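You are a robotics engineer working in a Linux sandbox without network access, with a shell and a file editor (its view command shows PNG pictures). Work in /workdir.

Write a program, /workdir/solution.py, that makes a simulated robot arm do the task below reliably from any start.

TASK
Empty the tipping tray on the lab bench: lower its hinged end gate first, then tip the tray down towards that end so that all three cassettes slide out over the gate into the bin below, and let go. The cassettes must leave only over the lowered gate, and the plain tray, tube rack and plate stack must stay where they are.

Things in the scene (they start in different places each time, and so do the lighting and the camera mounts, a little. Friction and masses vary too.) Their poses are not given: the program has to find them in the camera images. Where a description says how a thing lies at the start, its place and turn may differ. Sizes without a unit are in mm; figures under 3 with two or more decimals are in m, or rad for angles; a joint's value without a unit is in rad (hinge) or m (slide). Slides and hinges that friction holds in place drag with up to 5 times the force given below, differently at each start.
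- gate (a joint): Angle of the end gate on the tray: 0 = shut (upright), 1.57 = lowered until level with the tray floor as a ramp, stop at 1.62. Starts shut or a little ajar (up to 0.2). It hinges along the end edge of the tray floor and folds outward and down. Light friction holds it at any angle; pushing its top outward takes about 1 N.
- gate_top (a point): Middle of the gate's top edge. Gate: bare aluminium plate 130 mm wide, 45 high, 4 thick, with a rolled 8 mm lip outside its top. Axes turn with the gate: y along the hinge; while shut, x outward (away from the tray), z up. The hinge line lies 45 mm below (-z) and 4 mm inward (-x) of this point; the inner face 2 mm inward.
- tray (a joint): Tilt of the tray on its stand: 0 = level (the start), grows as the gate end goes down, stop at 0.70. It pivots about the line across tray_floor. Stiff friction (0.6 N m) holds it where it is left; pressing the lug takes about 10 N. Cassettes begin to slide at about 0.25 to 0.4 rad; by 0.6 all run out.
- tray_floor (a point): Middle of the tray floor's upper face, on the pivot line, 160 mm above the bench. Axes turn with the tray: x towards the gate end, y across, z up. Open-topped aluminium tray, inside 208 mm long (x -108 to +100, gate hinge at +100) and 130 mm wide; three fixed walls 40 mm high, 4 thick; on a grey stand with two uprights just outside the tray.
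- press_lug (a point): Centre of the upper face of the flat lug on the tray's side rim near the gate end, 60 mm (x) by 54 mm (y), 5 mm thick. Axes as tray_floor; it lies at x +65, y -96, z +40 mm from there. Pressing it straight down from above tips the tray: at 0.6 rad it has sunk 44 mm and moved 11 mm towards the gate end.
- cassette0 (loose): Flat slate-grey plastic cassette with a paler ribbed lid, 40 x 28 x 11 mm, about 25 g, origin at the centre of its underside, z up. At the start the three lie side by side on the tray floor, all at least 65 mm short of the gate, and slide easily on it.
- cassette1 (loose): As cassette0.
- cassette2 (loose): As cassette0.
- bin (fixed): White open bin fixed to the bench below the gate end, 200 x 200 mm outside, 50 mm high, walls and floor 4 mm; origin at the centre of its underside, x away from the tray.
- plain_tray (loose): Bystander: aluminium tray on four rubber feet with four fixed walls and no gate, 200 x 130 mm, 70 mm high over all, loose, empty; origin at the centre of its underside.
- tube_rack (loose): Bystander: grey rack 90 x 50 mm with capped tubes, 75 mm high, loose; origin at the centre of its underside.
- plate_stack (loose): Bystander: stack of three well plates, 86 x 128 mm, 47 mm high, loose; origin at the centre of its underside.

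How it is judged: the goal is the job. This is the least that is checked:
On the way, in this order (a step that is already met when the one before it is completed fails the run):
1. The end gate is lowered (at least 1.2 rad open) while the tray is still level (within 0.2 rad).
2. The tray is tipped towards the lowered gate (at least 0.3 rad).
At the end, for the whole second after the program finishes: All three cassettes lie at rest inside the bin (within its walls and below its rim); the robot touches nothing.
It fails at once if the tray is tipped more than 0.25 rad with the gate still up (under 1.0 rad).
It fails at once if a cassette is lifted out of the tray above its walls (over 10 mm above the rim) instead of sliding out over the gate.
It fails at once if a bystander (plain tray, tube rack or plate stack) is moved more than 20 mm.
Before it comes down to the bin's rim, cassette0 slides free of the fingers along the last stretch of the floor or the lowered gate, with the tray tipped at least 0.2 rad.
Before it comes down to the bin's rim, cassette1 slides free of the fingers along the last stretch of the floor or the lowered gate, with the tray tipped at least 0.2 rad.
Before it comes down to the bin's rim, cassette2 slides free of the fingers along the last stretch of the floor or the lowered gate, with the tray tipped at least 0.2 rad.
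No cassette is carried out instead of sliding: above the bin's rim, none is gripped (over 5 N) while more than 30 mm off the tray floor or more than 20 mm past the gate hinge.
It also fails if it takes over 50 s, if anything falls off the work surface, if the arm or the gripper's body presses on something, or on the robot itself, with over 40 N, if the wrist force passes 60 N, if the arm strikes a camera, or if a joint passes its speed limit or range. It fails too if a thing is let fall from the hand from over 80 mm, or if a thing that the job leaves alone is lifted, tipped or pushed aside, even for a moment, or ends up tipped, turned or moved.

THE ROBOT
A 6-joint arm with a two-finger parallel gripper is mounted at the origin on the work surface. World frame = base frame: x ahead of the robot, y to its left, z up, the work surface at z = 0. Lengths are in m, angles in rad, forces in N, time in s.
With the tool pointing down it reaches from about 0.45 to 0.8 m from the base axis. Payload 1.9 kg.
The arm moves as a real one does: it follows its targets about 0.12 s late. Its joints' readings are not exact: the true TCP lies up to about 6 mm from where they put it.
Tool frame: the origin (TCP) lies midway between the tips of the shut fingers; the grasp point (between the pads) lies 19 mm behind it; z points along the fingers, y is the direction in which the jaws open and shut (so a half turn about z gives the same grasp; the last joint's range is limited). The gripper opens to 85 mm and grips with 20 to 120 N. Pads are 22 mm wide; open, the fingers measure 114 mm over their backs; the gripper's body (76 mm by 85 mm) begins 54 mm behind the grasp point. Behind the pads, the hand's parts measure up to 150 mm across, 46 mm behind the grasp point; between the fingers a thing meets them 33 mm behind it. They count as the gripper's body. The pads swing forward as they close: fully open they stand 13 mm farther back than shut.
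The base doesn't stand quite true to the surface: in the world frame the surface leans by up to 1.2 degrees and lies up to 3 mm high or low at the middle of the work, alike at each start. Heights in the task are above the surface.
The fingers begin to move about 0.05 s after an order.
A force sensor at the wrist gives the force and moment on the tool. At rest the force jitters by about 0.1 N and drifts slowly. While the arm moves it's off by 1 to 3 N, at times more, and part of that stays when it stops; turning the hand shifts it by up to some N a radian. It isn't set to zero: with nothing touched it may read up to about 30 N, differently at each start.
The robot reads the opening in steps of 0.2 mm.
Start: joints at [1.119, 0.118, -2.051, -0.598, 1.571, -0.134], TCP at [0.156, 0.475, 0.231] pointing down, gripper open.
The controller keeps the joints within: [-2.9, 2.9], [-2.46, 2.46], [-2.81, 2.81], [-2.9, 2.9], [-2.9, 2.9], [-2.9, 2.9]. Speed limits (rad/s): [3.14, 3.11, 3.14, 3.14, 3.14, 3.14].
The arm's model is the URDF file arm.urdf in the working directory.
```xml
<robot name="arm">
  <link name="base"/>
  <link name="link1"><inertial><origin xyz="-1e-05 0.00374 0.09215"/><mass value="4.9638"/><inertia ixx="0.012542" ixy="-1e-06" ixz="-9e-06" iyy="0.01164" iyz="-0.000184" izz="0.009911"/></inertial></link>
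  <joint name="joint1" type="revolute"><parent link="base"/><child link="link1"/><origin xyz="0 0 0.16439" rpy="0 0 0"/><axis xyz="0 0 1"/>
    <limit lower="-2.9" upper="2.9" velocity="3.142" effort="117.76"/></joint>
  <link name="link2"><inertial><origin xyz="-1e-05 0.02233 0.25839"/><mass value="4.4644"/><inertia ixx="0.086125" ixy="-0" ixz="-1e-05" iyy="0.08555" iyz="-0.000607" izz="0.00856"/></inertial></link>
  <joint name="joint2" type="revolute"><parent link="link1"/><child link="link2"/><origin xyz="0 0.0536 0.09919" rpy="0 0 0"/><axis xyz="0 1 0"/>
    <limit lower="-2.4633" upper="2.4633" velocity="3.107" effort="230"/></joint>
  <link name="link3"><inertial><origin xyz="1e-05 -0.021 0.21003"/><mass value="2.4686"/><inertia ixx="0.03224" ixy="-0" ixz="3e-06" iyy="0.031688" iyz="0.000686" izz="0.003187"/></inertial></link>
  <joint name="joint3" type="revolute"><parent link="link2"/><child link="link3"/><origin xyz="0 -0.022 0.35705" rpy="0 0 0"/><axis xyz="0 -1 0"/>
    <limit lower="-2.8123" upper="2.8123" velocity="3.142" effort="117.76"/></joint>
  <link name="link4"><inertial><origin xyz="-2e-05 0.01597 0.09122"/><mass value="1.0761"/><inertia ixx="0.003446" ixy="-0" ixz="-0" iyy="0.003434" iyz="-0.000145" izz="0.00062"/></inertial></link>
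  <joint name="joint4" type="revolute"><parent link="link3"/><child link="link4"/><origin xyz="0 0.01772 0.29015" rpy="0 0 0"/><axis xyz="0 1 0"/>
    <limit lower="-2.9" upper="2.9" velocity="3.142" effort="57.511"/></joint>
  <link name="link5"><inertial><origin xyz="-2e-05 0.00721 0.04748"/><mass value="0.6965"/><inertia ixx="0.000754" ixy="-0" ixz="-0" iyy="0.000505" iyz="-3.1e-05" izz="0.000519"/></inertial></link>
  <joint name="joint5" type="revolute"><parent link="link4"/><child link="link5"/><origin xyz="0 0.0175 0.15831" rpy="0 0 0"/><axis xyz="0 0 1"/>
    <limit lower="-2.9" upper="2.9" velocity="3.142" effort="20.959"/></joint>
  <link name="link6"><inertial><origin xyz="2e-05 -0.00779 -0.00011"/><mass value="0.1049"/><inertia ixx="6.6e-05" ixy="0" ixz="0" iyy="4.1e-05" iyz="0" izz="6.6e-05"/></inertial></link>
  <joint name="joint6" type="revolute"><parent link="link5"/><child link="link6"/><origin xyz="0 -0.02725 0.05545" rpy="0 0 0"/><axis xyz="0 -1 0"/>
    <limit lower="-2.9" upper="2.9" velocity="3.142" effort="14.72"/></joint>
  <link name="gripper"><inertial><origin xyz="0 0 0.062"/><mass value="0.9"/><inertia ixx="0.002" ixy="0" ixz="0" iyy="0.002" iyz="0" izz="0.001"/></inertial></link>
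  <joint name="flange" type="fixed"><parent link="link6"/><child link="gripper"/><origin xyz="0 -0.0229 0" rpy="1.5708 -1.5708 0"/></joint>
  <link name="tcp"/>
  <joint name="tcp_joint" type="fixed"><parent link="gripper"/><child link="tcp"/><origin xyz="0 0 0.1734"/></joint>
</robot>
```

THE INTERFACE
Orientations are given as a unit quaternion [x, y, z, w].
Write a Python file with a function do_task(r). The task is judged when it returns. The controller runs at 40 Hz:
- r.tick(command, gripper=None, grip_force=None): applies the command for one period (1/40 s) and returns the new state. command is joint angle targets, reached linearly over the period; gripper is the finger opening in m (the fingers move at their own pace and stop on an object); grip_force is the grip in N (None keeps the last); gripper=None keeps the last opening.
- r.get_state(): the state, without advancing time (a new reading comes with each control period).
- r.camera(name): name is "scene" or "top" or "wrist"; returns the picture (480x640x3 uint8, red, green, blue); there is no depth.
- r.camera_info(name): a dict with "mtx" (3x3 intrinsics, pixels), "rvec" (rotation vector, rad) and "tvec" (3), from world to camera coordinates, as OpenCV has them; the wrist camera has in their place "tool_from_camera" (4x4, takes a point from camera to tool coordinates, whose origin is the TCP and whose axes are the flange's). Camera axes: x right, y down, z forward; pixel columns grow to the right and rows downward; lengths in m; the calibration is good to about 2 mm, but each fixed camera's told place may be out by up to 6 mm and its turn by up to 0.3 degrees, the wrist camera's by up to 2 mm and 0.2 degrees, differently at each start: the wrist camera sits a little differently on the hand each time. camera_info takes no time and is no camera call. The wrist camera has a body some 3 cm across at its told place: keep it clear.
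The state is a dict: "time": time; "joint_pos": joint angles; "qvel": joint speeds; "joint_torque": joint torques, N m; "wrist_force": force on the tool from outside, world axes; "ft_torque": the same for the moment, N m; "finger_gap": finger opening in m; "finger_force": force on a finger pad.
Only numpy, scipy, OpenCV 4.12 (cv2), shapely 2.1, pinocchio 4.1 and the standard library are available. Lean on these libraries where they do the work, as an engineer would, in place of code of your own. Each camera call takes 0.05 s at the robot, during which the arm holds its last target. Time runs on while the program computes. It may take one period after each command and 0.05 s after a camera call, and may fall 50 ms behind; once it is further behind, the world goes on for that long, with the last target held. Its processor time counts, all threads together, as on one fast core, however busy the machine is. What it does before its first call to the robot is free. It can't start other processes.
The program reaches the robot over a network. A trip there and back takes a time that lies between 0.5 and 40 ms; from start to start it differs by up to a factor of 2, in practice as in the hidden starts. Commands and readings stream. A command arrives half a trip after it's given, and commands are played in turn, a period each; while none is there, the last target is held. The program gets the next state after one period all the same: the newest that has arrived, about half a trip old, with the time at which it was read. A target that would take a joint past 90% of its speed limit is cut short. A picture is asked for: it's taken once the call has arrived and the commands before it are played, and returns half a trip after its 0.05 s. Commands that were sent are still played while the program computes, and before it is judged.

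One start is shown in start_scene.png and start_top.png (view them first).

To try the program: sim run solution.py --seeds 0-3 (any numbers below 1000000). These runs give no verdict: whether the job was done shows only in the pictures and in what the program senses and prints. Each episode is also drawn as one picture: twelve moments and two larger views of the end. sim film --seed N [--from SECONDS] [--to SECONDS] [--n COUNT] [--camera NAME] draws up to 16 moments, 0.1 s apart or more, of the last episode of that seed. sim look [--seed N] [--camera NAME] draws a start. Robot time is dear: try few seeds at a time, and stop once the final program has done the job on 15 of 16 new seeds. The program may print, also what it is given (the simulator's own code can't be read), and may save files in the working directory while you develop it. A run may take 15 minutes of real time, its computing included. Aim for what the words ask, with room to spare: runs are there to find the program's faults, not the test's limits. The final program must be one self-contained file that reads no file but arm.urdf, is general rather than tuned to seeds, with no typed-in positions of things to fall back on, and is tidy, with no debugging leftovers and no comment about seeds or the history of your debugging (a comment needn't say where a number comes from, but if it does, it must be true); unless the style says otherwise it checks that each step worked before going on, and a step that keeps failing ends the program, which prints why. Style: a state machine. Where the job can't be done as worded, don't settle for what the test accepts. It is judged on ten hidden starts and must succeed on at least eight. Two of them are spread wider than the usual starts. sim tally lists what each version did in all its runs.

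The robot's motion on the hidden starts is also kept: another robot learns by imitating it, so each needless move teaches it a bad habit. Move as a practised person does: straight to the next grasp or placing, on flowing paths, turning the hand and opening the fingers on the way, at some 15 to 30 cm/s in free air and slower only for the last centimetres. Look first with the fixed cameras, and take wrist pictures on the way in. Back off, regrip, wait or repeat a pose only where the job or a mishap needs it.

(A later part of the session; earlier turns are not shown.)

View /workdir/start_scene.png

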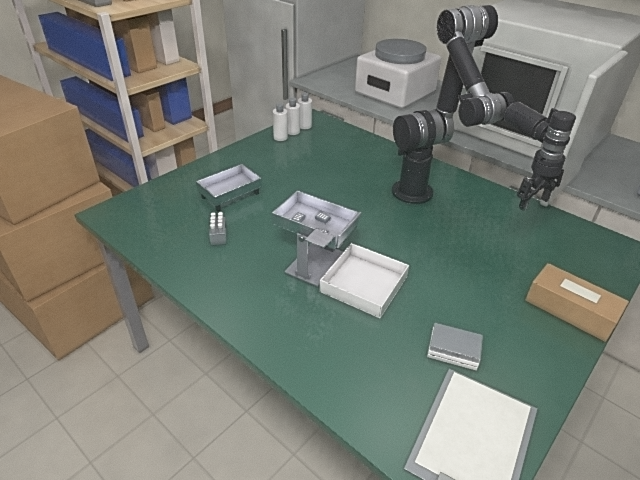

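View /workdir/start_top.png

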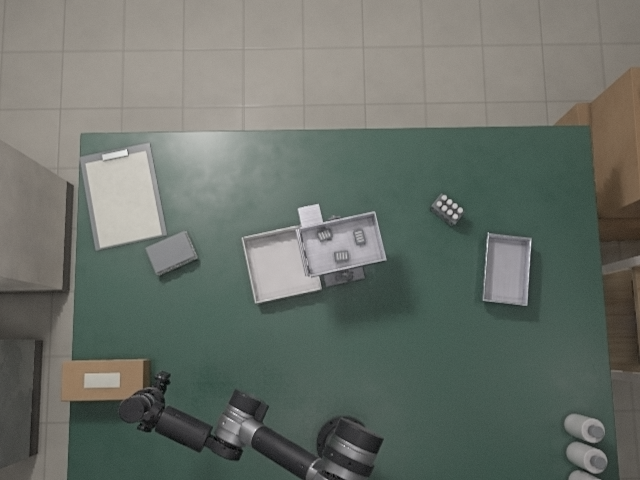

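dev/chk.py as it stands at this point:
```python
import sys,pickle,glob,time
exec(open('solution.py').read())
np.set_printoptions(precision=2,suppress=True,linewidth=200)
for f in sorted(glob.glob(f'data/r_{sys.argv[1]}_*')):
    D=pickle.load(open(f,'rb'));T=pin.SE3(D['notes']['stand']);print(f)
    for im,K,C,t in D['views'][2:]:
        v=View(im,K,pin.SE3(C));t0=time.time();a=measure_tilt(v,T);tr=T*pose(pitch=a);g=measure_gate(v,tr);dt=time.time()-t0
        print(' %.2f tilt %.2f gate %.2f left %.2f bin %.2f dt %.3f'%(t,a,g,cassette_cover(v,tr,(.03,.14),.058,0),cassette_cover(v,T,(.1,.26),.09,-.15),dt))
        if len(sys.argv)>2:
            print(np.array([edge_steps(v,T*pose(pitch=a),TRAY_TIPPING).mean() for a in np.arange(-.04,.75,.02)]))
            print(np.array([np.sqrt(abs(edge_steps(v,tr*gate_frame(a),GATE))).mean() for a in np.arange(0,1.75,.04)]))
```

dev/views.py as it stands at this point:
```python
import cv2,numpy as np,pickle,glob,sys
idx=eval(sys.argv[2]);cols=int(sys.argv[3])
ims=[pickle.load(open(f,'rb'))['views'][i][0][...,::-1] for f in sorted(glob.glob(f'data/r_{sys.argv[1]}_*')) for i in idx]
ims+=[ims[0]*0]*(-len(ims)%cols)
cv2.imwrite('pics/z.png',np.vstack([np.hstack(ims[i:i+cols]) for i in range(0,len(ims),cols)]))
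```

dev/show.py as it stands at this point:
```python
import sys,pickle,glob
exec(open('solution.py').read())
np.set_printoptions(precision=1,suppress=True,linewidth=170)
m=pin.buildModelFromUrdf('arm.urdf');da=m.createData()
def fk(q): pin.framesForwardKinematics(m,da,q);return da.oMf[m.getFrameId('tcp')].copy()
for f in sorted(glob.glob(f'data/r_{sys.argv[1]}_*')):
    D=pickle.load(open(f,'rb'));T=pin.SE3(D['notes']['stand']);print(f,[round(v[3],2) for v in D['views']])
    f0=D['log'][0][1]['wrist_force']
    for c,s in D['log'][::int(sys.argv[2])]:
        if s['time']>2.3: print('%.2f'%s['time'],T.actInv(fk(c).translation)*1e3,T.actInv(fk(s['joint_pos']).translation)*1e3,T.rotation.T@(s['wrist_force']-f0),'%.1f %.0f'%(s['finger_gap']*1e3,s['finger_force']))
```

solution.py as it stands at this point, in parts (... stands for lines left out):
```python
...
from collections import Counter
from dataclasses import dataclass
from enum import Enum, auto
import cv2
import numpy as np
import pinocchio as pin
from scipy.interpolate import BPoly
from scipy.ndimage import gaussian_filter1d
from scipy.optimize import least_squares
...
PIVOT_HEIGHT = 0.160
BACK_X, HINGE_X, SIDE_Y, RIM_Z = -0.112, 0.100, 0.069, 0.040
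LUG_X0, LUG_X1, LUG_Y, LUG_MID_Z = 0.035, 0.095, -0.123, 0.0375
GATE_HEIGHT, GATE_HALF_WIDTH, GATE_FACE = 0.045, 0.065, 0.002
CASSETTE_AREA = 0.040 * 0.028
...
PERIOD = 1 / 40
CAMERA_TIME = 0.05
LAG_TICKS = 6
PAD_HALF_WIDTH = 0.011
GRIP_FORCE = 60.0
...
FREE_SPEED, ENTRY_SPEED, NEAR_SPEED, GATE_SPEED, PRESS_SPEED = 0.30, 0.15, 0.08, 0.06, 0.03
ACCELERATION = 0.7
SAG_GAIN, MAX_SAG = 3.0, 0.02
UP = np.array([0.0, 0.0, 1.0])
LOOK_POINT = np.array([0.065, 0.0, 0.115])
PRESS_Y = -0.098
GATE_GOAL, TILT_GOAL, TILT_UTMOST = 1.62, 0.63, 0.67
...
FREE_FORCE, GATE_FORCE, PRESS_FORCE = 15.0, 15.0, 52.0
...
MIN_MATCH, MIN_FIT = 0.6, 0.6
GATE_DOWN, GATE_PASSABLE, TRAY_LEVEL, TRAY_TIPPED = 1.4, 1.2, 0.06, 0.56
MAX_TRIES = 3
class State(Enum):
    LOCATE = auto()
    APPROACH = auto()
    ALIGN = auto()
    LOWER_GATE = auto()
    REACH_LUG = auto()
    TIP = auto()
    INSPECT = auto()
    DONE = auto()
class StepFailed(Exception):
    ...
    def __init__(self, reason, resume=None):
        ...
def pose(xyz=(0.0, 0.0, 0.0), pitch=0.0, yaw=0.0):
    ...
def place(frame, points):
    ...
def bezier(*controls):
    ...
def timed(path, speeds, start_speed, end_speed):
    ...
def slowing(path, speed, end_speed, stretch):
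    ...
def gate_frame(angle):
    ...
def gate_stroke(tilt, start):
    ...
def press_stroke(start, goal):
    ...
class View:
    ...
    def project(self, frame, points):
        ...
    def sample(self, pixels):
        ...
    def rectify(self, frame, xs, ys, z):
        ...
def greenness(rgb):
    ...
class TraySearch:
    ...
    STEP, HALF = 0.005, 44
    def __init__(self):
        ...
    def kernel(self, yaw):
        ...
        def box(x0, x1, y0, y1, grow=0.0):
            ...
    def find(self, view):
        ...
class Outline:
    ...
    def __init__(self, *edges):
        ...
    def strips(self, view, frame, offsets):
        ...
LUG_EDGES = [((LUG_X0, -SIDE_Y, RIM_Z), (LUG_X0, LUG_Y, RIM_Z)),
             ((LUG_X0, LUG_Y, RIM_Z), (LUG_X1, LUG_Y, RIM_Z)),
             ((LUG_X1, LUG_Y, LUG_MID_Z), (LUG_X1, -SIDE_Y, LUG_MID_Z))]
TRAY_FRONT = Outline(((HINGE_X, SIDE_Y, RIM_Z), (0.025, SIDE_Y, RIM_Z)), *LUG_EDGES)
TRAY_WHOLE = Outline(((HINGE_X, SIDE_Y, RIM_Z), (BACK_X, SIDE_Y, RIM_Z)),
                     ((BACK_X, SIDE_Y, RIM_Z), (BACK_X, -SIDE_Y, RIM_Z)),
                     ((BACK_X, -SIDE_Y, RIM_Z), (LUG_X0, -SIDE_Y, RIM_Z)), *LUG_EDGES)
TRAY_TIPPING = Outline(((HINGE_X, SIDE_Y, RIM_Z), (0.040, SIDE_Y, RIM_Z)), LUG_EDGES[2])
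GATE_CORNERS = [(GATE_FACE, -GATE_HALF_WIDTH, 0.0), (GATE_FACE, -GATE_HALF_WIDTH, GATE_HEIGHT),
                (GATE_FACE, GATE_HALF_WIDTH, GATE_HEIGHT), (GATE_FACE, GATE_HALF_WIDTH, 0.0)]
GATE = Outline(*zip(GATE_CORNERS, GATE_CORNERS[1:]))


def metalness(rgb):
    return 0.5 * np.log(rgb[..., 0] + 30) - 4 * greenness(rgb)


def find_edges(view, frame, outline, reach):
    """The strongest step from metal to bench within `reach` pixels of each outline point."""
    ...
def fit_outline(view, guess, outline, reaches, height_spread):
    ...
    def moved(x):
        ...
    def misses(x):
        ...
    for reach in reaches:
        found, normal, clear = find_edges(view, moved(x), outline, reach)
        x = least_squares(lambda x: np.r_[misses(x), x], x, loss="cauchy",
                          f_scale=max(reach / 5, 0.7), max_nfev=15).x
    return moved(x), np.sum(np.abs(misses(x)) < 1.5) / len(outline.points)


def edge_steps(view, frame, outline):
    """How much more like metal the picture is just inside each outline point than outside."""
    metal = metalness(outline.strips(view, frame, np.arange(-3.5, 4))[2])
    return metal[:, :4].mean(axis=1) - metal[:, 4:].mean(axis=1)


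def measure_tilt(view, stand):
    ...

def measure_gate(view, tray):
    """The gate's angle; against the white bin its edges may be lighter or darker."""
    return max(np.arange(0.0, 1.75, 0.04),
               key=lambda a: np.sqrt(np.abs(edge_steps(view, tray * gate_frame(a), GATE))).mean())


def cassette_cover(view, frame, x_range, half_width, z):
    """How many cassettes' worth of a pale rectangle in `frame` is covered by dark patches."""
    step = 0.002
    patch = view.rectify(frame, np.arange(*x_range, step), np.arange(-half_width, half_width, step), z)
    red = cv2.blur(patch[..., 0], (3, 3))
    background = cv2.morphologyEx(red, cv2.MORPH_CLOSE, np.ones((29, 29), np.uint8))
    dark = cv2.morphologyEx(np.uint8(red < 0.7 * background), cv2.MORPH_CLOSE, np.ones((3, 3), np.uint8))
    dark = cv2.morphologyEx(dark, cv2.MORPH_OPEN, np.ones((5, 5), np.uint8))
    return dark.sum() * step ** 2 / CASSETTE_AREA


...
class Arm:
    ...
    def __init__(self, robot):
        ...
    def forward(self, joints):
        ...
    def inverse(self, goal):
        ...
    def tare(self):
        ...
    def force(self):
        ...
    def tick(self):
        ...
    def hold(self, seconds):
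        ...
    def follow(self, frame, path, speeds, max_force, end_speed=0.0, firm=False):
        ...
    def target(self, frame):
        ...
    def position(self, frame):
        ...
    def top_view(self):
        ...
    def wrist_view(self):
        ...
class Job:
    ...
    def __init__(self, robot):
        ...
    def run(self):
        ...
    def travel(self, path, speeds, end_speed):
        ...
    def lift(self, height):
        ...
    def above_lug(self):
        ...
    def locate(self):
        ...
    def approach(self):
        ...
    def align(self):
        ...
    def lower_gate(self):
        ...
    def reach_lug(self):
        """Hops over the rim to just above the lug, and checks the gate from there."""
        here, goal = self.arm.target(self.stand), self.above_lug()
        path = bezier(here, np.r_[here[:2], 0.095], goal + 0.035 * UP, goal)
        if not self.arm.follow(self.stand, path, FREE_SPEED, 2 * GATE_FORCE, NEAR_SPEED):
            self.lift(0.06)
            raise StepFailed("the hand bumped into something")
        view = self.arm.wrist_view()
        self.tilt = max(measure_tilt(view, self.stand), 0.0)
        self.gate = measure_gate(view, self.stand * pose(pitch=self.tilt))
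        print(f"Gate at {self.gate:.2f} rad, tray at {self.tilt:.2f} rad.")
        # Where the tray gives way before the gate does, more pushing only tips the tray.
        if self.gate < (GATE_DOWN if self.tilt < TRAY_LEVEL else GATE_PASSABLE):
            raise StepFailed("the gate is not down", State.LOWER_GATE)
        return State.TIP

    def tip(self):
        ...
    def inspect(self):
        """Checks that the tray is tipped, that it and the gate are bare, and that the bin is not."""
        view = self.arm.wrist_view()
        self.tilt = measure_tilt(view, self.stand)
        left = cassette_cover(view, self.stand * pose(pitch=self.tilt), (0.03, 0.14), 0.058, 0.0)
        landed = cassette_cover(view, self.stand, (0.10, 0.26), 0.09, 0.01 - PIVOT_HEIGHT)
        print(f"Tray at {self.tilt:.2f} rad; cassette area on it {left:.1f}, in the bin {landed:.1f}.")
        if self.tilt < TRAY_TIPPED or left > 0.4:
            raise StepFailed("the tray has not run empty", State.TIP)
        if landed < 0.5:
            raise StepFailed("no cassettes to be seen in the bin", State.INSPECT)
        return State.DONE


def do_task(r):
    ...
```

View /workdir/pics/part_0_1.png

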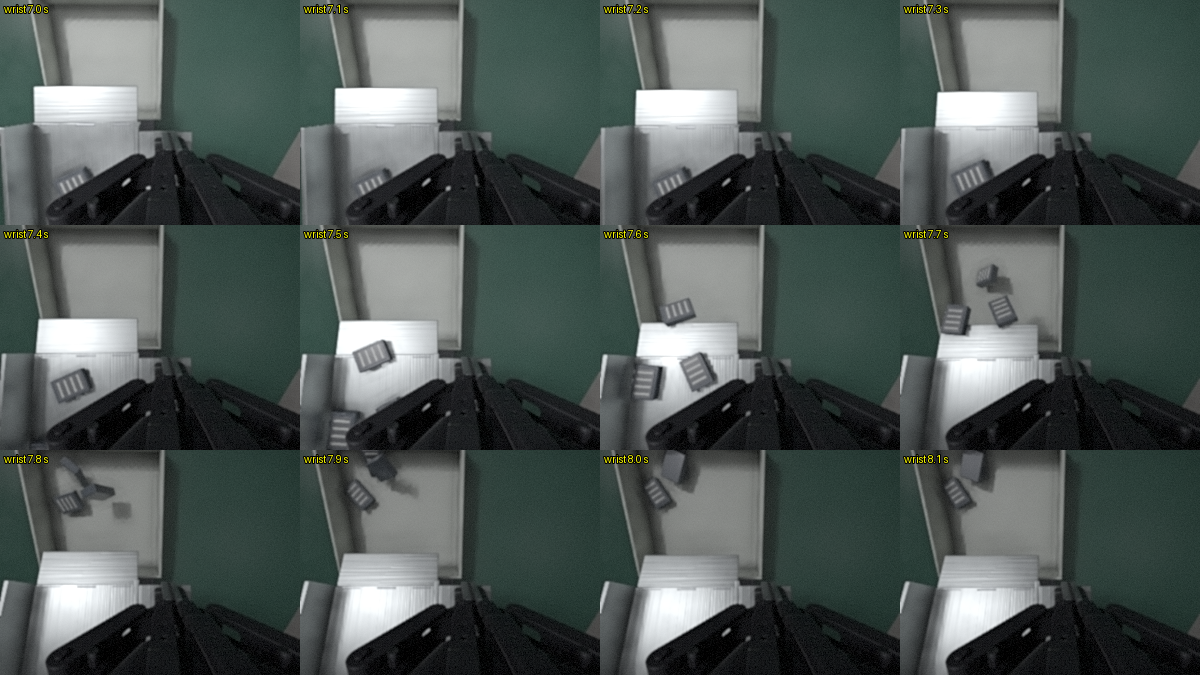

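```bash
cd /workdir; python3 - <<'E'
s=open('solution.py').read()
a=s.index('GATE_CORNERS =');b=s.index('def metalness')
s=s[:a]+'''GATE_SIDE = Outline(((GATE_FACE, GATE_HALF_WIDTH, GATE_HEIGHT), (GATE_FACE, GATE_HALF_WIDTH, 0.015)))


'''+s[b:]
a=s.index('def edge_steps');b=s.index('def cassette_cover')
s=s[:a]+'''def best_angle(view, frame_at, outline, angles):
    """The angle that lays `outline` on a step from metal to bench; 0 if none does."""
    def step(angle):
        metal = metalness(outline.strips(view, frame_at(angle), np.arange(-3.5, 4))[2])
        return metal[:, :4].mean() - metal[:, 4:].mean()

    best = max(angles, key=step)
    return best if step(best) > 0.15 else 0.0


def measure_tilt(view, stand):
    return best_angle(view, lambda a: stand * pose(pitch=a), TRAY_TIPPING, np.arange(0, 0.75, 0.02))


def measure_gate(view, tray):
    """Seen from above the lug, the gate's far side stands out against the bench."""
    return best_angle(view, lambda a: tray * gate_frame(a), GATE_SIDE, np.arange(0.3, 1.8, 0.04))


'''+s[b:]
s=s.replace("max(measure_tilt(view, self.stand), 0.0)","measure_tilt(view, self.stand)")
open('solution.py','w').write(s)
E
python3 dev/chk.py 1
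sed 's/or left > 0.4/or left > 40/' solution.py > dev/s2.py; (cat dev/s2.py; echo RUN=2; cat dev/wrap.py) > dev/run.py; sim run dev/run.py --seeds 2-6; python3 dev/views.py 2 "(1,2,3)" 3
```

View /workdir/pics/z.png

```text
data/r_1_2648259.pkl
 5.70 tilt 0.00 gate 1.62 left 0.92 bin 2.61 dt 0.016
 8.07 tilt 0.00 gate 0.42 left 6.00 bin 4.31 dt 0.007
 8.87 tilt 0.60 gate 0.70 left 0.96 bin 3.46 dt 0.009
 9.23 tilt 0.60 gate 0.66 left 0.91 bin 3.42 dt 0.015
seed 2: ran (9.98 s, 0.06 s of it while the program computed)
  peaks (forces smoothed over 0.04 s; joint_speed as a share of its limit): {'wrist_N': 14.35, 'joint_speed': 0.27}
  printed:
    Gate at 1.54 rad, tray at 0.00 rad.
    Tray at 0.56 rad; cassette area on it 0.3, in the bin 4.6.
    The tray is empty and the hand is clear.
seed 3: ran (10.18 s, 0.16 s of it while the program computed)
  peaks (forces smoothed over 0.04 s; joint_speed as a share of its limit): {'wrist_N': 12.92, 'joint_speed': 0.34}
  printed:
    Gate at 1.58 rad, tray at 0.00 rad.
    Tray at 0.58 rad; cassette area on it 0.8, in the bin 4.0.
    The tray is empty and the hand is clear.
seed 4: ran (22.72 s, 0.06 s of it while the program computed)
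  peaks (forces smoothed over 0.04 s; joint_speed as a share of its limit): {'wrist_N': 14.33, 'joint_speed': 0.27}
  printed:
    Gate at 1.58 rad, tray at 0.00 rad.
    Tray at 0.00 rad; cassette area on it 0.7, in the bin 3.2.
    INSPECT failed: the tray has not run empty
    Tray at 0.00 rad; cassette area on it 0.7, in the bin 3.0.
    INSPECT failed: the tray has not run empty
    Tray at 0.00 rad; cassette area on it 0.7, in the bin 3.0.
    INSPECT failed: the tray has not run empty
    Giving up.
seed 5: ran (10.37 s, 0.12 s of it while the program computed)
  peaks (forces smoothed over 0.04 s; joint_speed as a share of its limit): {'wrist_N': 15.16, 'joint_speed': 0.36}
  printed:
    Gate at 1.54 rad, tray at 0.00 rad.
    Tray at 0.56 rad; cassette area on it 0.6, in the bin 6.7.
    The tray is empty and the hand is clear.
seed 6: ran (10.24 s, 0.07 s of it while the program computed)
  peaks (forces smoothed over 0.04 s; joint_speed as a share of its limit): {'wrist_N': 14.59, 'joint_speed': 0.33}
  printed:
    Gate at 1.50 rad, tray at 0.02 rad.
    Tray at 0.58 rad; cassette area on it 0.4, in the bin 0.9.
    The tray is empty and the hand is clear.
seed 2 drawn, picture: /workdir/pics/film_10_2.png
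seed 3 drawn, picture: /workdir/pics/film_10_3.png
seed 4 drawn, picture: /workdir/pics/film_10_4.png
seed 5 drawn, picture: /workdir/pics/film_10_5.png
seed 6 drawn, picture: /workdir/pics/film_10_6.png
5 run
```

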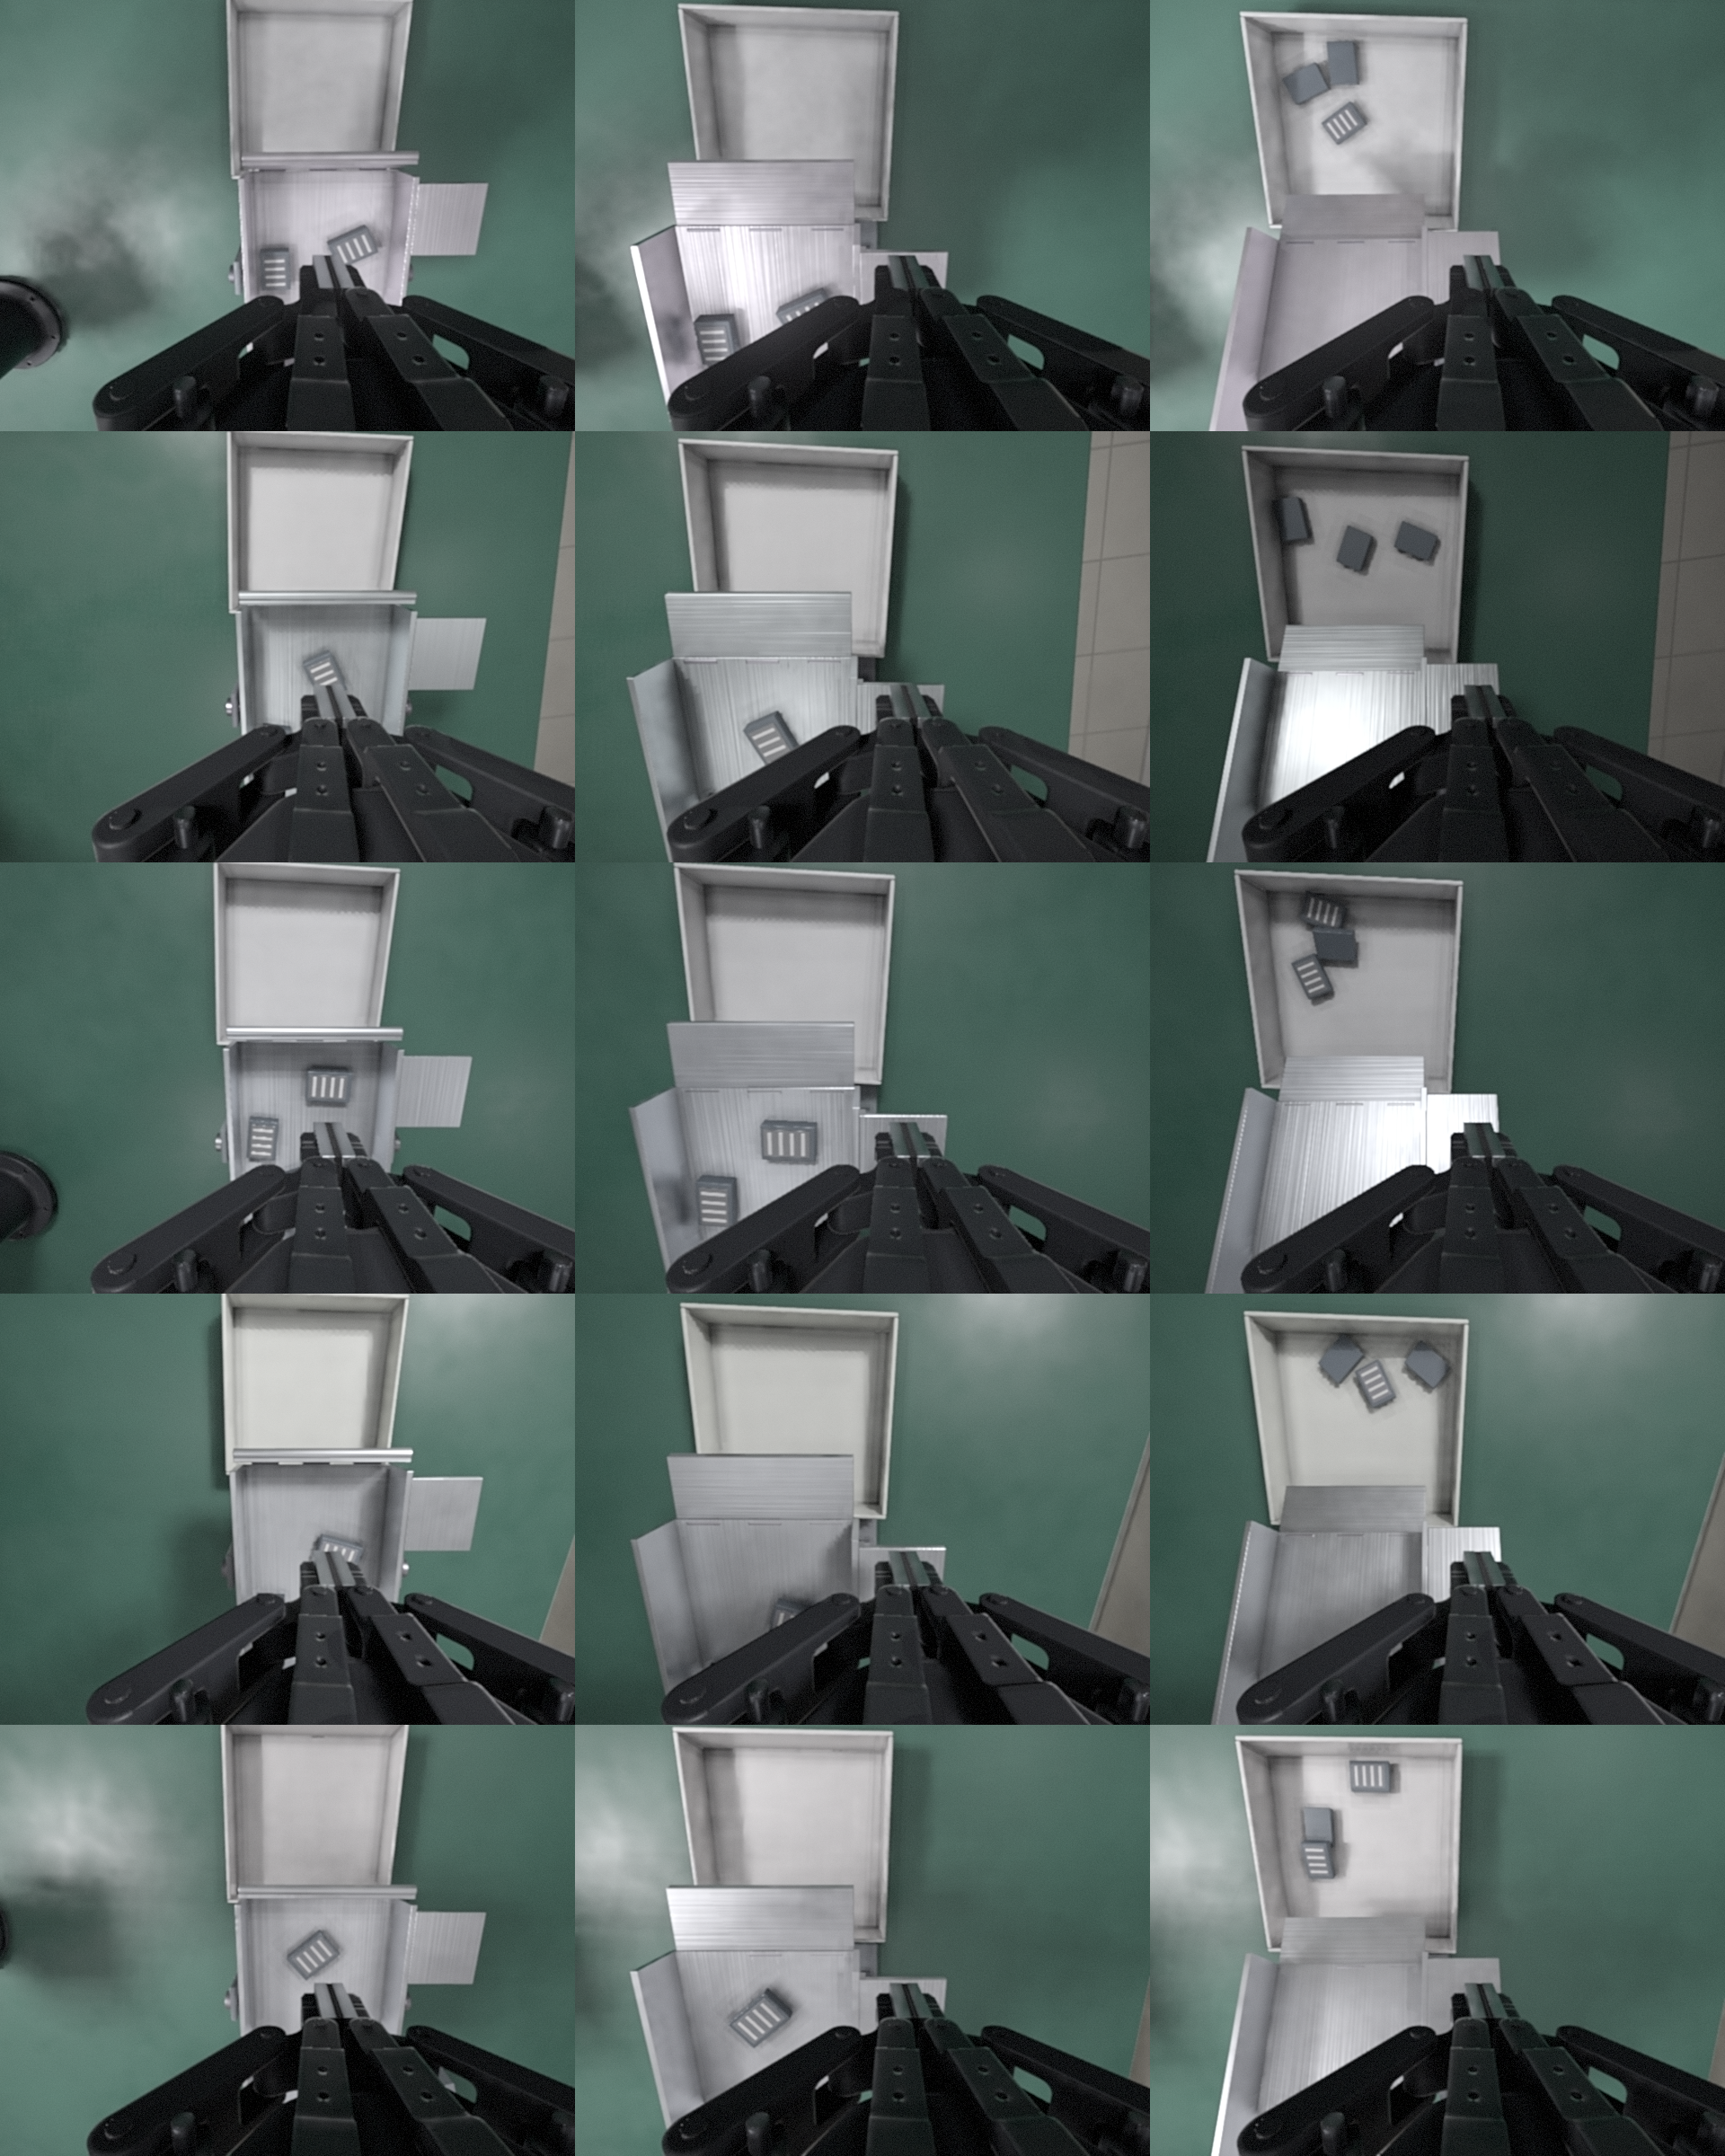

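```bash
cd /workdir; python3 dev/show.py 2 6 | awk '/data/{print;next} $1>3.3 && $1<8.7' | head -120
cat > dev/t3.py <<'E'
import sys,pickle,glob,time
exec(open('solution.py').read())
out=[];ov=[]
for f in sorted(glob.glob('data/r_[12]_*')):
    D=pickle.load(open(f,'rb'));T=pin.SE3(D['notes']['stand']);row=[]
    for i,a in ((2,0),(4 if '_1_' in f else 3,.58)):
        im,K,C,t=D['views'][i];v=View(im,K,pin.SE3(C))
        row+=[v.rectify(T*pose(pitch=a),np.arange(-.02,.16,.001),np.arange(-.11,.11,.001),0),v.rectify(T,np.arange(.05,.3,.001),np.arange(-.11,.11,.001),-.15)]
    out.append(np.hstack(row))
cv2.imwrite('pics/z.png',cv2.resize(np.vstack(out)[...,::-1],None,fx=1.4,fy=1.4))
E
python3 dev/t3.py
```

View /workdir/pics/z.png

```text
data/r_2_2658558.pkl [0.06, 2.32, 5.33, 8.68, 15.07, 21.42]
3.37 [97.7  0.  31. ] [89.   1.4 30.7] [ 0.8 -0.6  0.3] 0.0 0
3.52 [106.    0.   28.1] [98.6  0.5 30.5] [-1.7  0.1  0.3] 0.0 1
3.67 [113.5   0.   23.5] [106.9   0.3  27.3] [-1.8  0.6 -0.5] 0.0 1
3.82 [119.9   0.   17.4] [114.5   0.1  22.6] [-1.2  0.2  0.8] 0.0 1
3.97 [124.9   0.   10.2] [120.7  -0.   16.4] [-1.8 -0.   0.3] 0.0 1
4.12 [128.4   0.    2.1] [125.8  -0.5   9.4] [-0.8  0.2  0.1] 0.0 1
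4.27 [129.9   0.   -4. ] [129.6  -1.8   2.7] [-0.5 -0.   0.2] 0.0 1
4.42 [129.8  -0.   -2.2] [130.3  -1.4  -2.6] [-3.8  1.6  8. ] -0.0 4
4.57 [129.6  -0.7   9.8] [130.1  -0.8  -2.5] [ 1.5 -0.9  1.3] -0.0 1
4.72 [126.9  -7.1  37.3] [129.1   1.4   8.1] [-0.3 -0.3 -1.7] 0.0 0
4.87 [116.6 -31.7  69.5] [128.2  -6.7  37.7] [2.6 0.2 1.7] 0.0 0
5.02 [100.9 -69.4  81.2] [118.6 -34.6  70.6] [0.2 0.5 0.6] 0.0 0
5.17 [ 90.5 -94.5  70.5] [104.  -71.9  82.9] [ 0.5 -1.   0.6] 0.0 0
5.38 [ 89.  -98.   55.2] [ 92.1 -95.2  61.7] [-0.2  0.1 -1.3] 0.0 0
5.53 [ 88.8 -98.   44.3] [ 91.4 -98.1  55.3] [ 0.1 -0.3 -0.3] 0.0 0
5.68 [ 88.1 -98.2  39.7] [ 89.6 -97.1  43.7] [ 0.2 -0.2 -0. ] 0.0 0
5.83 [ 90.5 -98.4  36.2] [ 89.  -98.3  40. ] [-2.   4.5 10.4] 0.0 5
5.98 [ 93.1 -97.8  31.8] [  89.7 -100.3   38.6] [ 0.9  5.9 12.5] 0.0 6
6.13 [ 96.1 -96.6  26.5] [  91.2 -100.9   34.9] [ 0.3  3.  12.3] 0.0 6
6.28 [ 99.  -95.3  21.4] [  93.2 -100.7   30.1] [-3.8 -2.4 11.5] 0.0 5
6.43 [101.7 -94.3  16.5] [ 95.7 -99.9  25.2] [-3.  -3.1 10.7] -0.0 5
6.58 [103.7 -93.6  12. ] [ 98.3 -98.8  20.2] [-2.1 -2.6 10.9] -0.0 5
6.73 [105.2 -93.4   7.7] [100.4 -98.1  15.6] [-1.1 -2.  10.7] -0.0 5
6.88 [106.1 -93.5   3.5] [101.9 -97.7  11.1] [-1.3 -1.6 10.9] -0.0 5
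7.03 [106.8 -93.6  -0.8] [102.9 -97.6   6.7] [-1.5 -0.5 10.7] -0.0 5
7.18 [107.3 -93.8  -5. ] [103.7 -97.6   2.3] [-1.1 -0.2 10.6] -0.0 5
7.33 [107.5 -94.   -9.3] [104.3 -97.6  -2.1] [-0.1  0.1 10.6] -0.0 4
7.48 [107.6 -94.2 -13.6] [104.7 -97.7  -6.4] [ 0.5  1.  11.7] -0.0 5
7.63 [107.3 -94.3 -18. ] [104.9 -97.8 -10.6] [ 0.7  1.5 10.3] -0.0 5
7.78 [106.9 -94.3 -21.4] [104.9 -97.9 -15. ] [ 0.6 -0.  10.8] -0.0 5
7.93 [106.9 -94.3 -20.4] [104.9 -97.8 -17.9] [ 1.3 -1.4  9.5] -0.0 4
8.08 [106.9 -94.3  -7.7] [104.8 -97.5 -17.9] [ 3.7 -3.9  5.1] -0.0 3
8.23 [106.9 -94.3  20.6] [103.2 -93.  -10.4] [ 0.  -0.5 -0.8] 0.0 0
8.38 [106.9 -94.3  51.3] [103.5 -93.9  19.7] [-0.5  1.6 -0.6] 0.0 0
8.53 [106.9 -94.3  66.7] [104.  -95.3  50.4] [-1.   1.7  0.2] 0.0 0
data/r_2_2748494.pkl [0.07, 2.67, 5.7, 9.06]
3.44 [81.7  0.  32.5] [73.9 -0.3 39.8] [-0.5  0.6 -0.5] 0.0 0
3.59 [90.5  0.  32. ] [81.1 -0.1 33.2] [ 0.2  0.4 -0.6] 0.0 0
3.74 [99.2  0.  30.7] [90.5  1.3 30.7] [-0.3 -0.8 -0.7] 0.0 0
3.89 [107.4   0.   27.4] [99.1  0.4 30. ] [-3.9  0.3 -1.6] 0.0 2
4.04 [114.7   0.   22.6] [107.4   0.3  26.7] [-5.  -0.7  1.1] 0.0 2
4.19 [120.9   0.   16.3] [115.1  -0.   22.1] [-4.1  0.1  1.7] 0.0 2
4.34 [125.6   0.    8.9] [121.4  -0.2  15.9] [-3.2 -0.4  3.2] -0.0 2
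4.49 [128.8   0.    0.6] [126.5  -1.1   9.5] [-2.1  1.2  2.9] -0.0 2
4.64 [129.9   0.   -4. ] [129.6  -1.7   2. ] [-1.  -1.8  2.3] -0.0 2
4.79 [129.8  -0.   -1.3] [130.2  -1.1  -2.7] [-3.7  0.6  7.3] -0.0 4
4.94 [129.4  -1.1  13.4] [130.1  -0.4  -2.6] [ 1.2 -1.3  1.8] -0.0 1
5.09 [125.8  -9.6  42.9] [129.7   1.2   9.3] [ 1.4  0.4 -1.3] 0.0 0
5.24 [114.2 -37.6  73.2] [128.9  -8.8  40.5] [ 0.3  1.4 -0.1] 0.0 0
5.39 [ 98.6 -75.   80.6] [118.4 -39.1  74.5] [ 1.4 -0.4 -0.8] 0.0 0
5.54 [ 89.7 -96.3  67.6] [103.5 -75.7  81.8] [ 0.2 -1.5  0.1] 0.0 0
5.78 [ 89.  -98.   52.3] [ 92.7 -95.1  58.4] [ 0.3 -0.4 -1.3] 0.0 0
5.92 [ 88.6 -98.   43.4] [ 91.6 -98.4  54.8] [-0.3 -0.   0.6] 0.0 0
6.08 [ 88.3 -98.   38.3] [ 89.5 -97.3  43.1] [-0.4 -0.4 -0.2] 0.0 0
6.22 [ 90.6 -98.2  34.8] [ 88.8 -98.7  40. ] [-0.7  3.7  7.9] 0.0 4
6.38 [ 93.5 -97.5  30.1] [  89.3 -100.2   38.5] [ 3.3  6.5 12.9] 0.0 7
6.53 [ 96.8 -96.5  24.7] [  90.9 -100.4   34.5] [ 0.7  2.2 12.3] 0.0 7
6.67 [100.  -95.4  19.4] [  92.9 -100.3   29.5] [-2.2 -3.8 11.8] 0.0 6
6.83 [102.9 -94.5  14.6] [ 95.2 -99.6  24.4] [-3.  -3.7 10.6] -0.0 5
6.97 [105.2 -93.9  10.1] [ 98.1 -98.6  19.2] [-2.4 -2.9 10.5] -0.0 5
7.12 [106.8 -93.8   5.9] [100.5 -97.9  14.5] [-2.8 -1.4 10.9] -0.0 5
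7.28 [107.7 -94.    1.9] [102.1 -97.6  10.1] [-2.6 -1.  11.1] -0.0 5
7.42 [108.3 -94.1  -2.3] [103.2 -97.6   5.9] [-2.1  0.1 10.6] -0.0 5
7.58 [108.7 -94.3  -6.5] [104.  -97.6   1.6] [-1.1  0.6  9.9] -0.0 5
7.72 [108.8 -94.5 -10.8] [104.6 -97.7  -2.7] [-1.1  0.7  9.9] -0.0 5
7.88 [108.7 -94.6 -15.1] [104.9 -97.8  -7.1] [-0.  -0.1  9.3] -0.0 4
8.03 [108.3 -94.7 -19.6] [105.1 -97.9 -11.4] [ 2.8 -0.5  9.1] -0.0 5
8.18 [107.9 -94.7 -22.2] [105.1 -97.9 -15.7] [ 0.6  0.1 10. ] -0.0 5
8.32 [107.9 -94.7 -20.2] [105.1 -97.8 -18.2] [ 1.2 -1.7  9.4] -0.0 4
8.47 [107.9 -94.7  -4.9] [105.1 -97.3 -18.2] [ 5.7 -5.2  6.6] -0.0 4
8.62 [107.9 -94.7  25.8] [104.1 -93.1  -9.6] [ 1.1 -0.2 -1.7] 0.0 0
data/r_2_2762113.pkl [0.06, 2.32, 5.33, 8.68]
3.37 [97.7  0.  31. ] [89.   1.3 30.7] [-0.6  0.1  0.2] 0.0 0
3.52 [106.    0.   28.1] [98.6  0.3 30.7] [-2.9  0.8  2.6] -0.0 2
3.67 [113.5   0.   23.5] [106.8   0.3  27.3] [-4.7  1.2  1.8] -0.0 2
3.82 [119.9   0.   17.4] [114.1   0.2  22.2] [-4.   0.9  1.8] -0.0 2
3.97 [124.9   0.   10.2] [120.6  -0.2  16.4] [-3.8  0.3  2.3] -0.0 2
4.12 [128.4   0.    2.1] [125.7  -0.5   9.5] [-3.6  0.8  3.3] -0.0 2
4.27 [129.9   0.   -4. ] [129.8  -1.8   2.8] [-1.6 -0.   3.4] -0.0 2
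4.42 [129.8  -0.   -2.2] [130.5  -1.4  -2.5] [-2.9 -1.   8. ] -0.0 4
4.57 [129.6  -0.7   9.8] [130.3  -0.9  -2.4] [ 1.3 -1.8  2.6] -0.0 1
4.72 [126.9  -7.1  37.3] [129.2   1.6   7.7] [-0.8 -0.6  0.3] 0.0 0
4.87 [116.6 -31.7  69.5] [128.4  -6.5  37.4] [ 0.5  0.9 -0.3] 0.0 0
5.02 [100.9 -69.4  81.2] [118.8 -34.3  70.4] [-0.5  1.6 -0.2] 0.0 0
5.17 [ 90.5 -94.5  70.5] [104.3 -71.6  82.7] [-1.3 -0.1  0.5] 0.0 0
5.38 [ 89.  -98.   55.2] [ 92.3 -95.   61.5] [ 0.2 -0.1 -1.8] 0.0 0
5.53 [ 88.8 -98.   44.3] [ 91.5 -97.9  55.2] [-0.1  0.8  0.9] 0.0 0
5.68 [ 88.1 -98.2  39.7] [ 89.6 -97.1  43.7] [-0.3 -0.5 -0.7] 0.0 0
5.83 [ 90.5 -98.4  36.2] [ 89.  -98.3  40. ] [-1.3  4.3  9.4] 0.0 5
5.98 [ 93.  -97.9  31.8] [  89.7 -100.3   38.5] [ 1.1  6.4 12.3] 0.0 6
6.13 [ 96.1 -96.7  26.6] [  91.2 -101.    35. ] [-0.2  3.4 12.8] 0.0 6
6.28 [ 99.  -95.4  21.4] [  93.2 -100.8   30.2] [-3.4 -2.8 11.5] 0.0 6
6.43 [101.7 -94.2  16.5] [  95.6 -100.    25.3] [-2.7 -4.  11.5] -0.0 5
6.58 [103.7 -93.5  11.9] [ 98.3 -98.9  20.3] [-2.5 -3.7 10.9] -0.0 5
6.73 [105.2 -93.3   7.6] [100.4 -98.1  15.6] [-1.7 -3.2 10.9] -0.0 5
6.88 [106.1 -93.3   3.3] [101.8 -97.7  11.1] [-1.9 -2.1 11.6] -0.0 5
7.03 [106.8 -93.5  -0.9] [102.9 -97.6   6.7] [-1.2 -0.5 10.9] -0.0 5
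7.18 [107.3 -93.7  -5.1] [103.7 -97.5   2.3] [-1.1  0.  11. ] -0.0 5
7.33 [107.5 -93.9  -9.4] [104.3 -97.6  -2.1] [-0.4  0.8 10.2] -0.0 5
7.48 [107.5 -94.  -13.7] [104.8 -97.7  -6.4] [-0.2  1.1 10.1] -0.0 4
7.63 [107.2 -94.2 -18.1] [104.9 -97.8 -10.7] [1.9 0.1 9.2] -0.0 5
7.78 [106.8 -94.2 -21.5] [104.9 -97.8 -15. ] [ 0.6  1.1 10.5] -0.0 5
7.93 [106.8 -94.2 -20.5] [104.9 -97.7 -17.9] [ 0.8 -1.1  9.9] -0.0 4
8.08 [106.8 -94.2  -7.8] [104.8 -97.5 -17.9] [ 4.1 -3.8  6.2] -0.0 3
8.23 [106.8 -94.2  20.5] [103.1 -93.  -10.6] [-0.1  0.2 -1. ] 0.0 0
8.38 [106.8 -94.2  51.2] [103.5 -93.9  19.6] [-0.1 -0.2 -0.1] 0.0 0
8.53 [106.8 -94.2  66.6] [104.  -95.3  50.3] [ 0.7 -1.   1.1] 0.0 0
data/r_2_2892345.pkl [0.06, 2.51, 5.53, 8.88]
3.31 [83.1  0.  32. ] [75.3  0.1 37.8] [-0.7 -0.4 -0.2] 0.0 0
3.46 [91.9  0.  31.9] [83.2  0.1 32.7] [-0.1  0.3 -0.6] 0.0 0
3.61 [100.6   0.   30.2] [92.8  1.6 30.6] [-0.1  0.3 -0.4] 0.0 0
3.76 [108.6   0.   26.7] [101.3   1.1  28.9] [-3.4  0.9 -0.1] -0.0 2
3.91 [115.8   0.   21.6] [109.5   0.3  25.8] [-2.7  0.3  0.4] -0.0 1
4.06 [121.8   0.   15.1] [116.8  -0.8  21.5] [-3.8  0.5  1.4] -0.0 1
4.21 [126.3   0.    7.5] [122.7  -2.   16.1] [-2.7 -1.5  1.5] 0.0 1
4.36 [129.2   0.   -0.8] [126.9  -1.2   7.5] [-2.9 -1.2  2. ] 0.0 1
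4.51 [129.9   0.   -4. ] [129.5  -0.3  -1.4] [-1. -1.  2.] 0.0 1
4.66 [129.8  -0.   -0.4] [130.    0.2  -4.4] [-0.7 -0.4  1.8] 0.0 1
4.81 [129.1  -1.7  17.5] [129.7   2.3  -2.9] [ 0.1  0.2 -2.3] 0.0 0
[ WARN:0@1.066] global loadsave.cpp:1063 imwrite_ Unsupported depth image for selected encoder is fallbacked to CV_8U.
```

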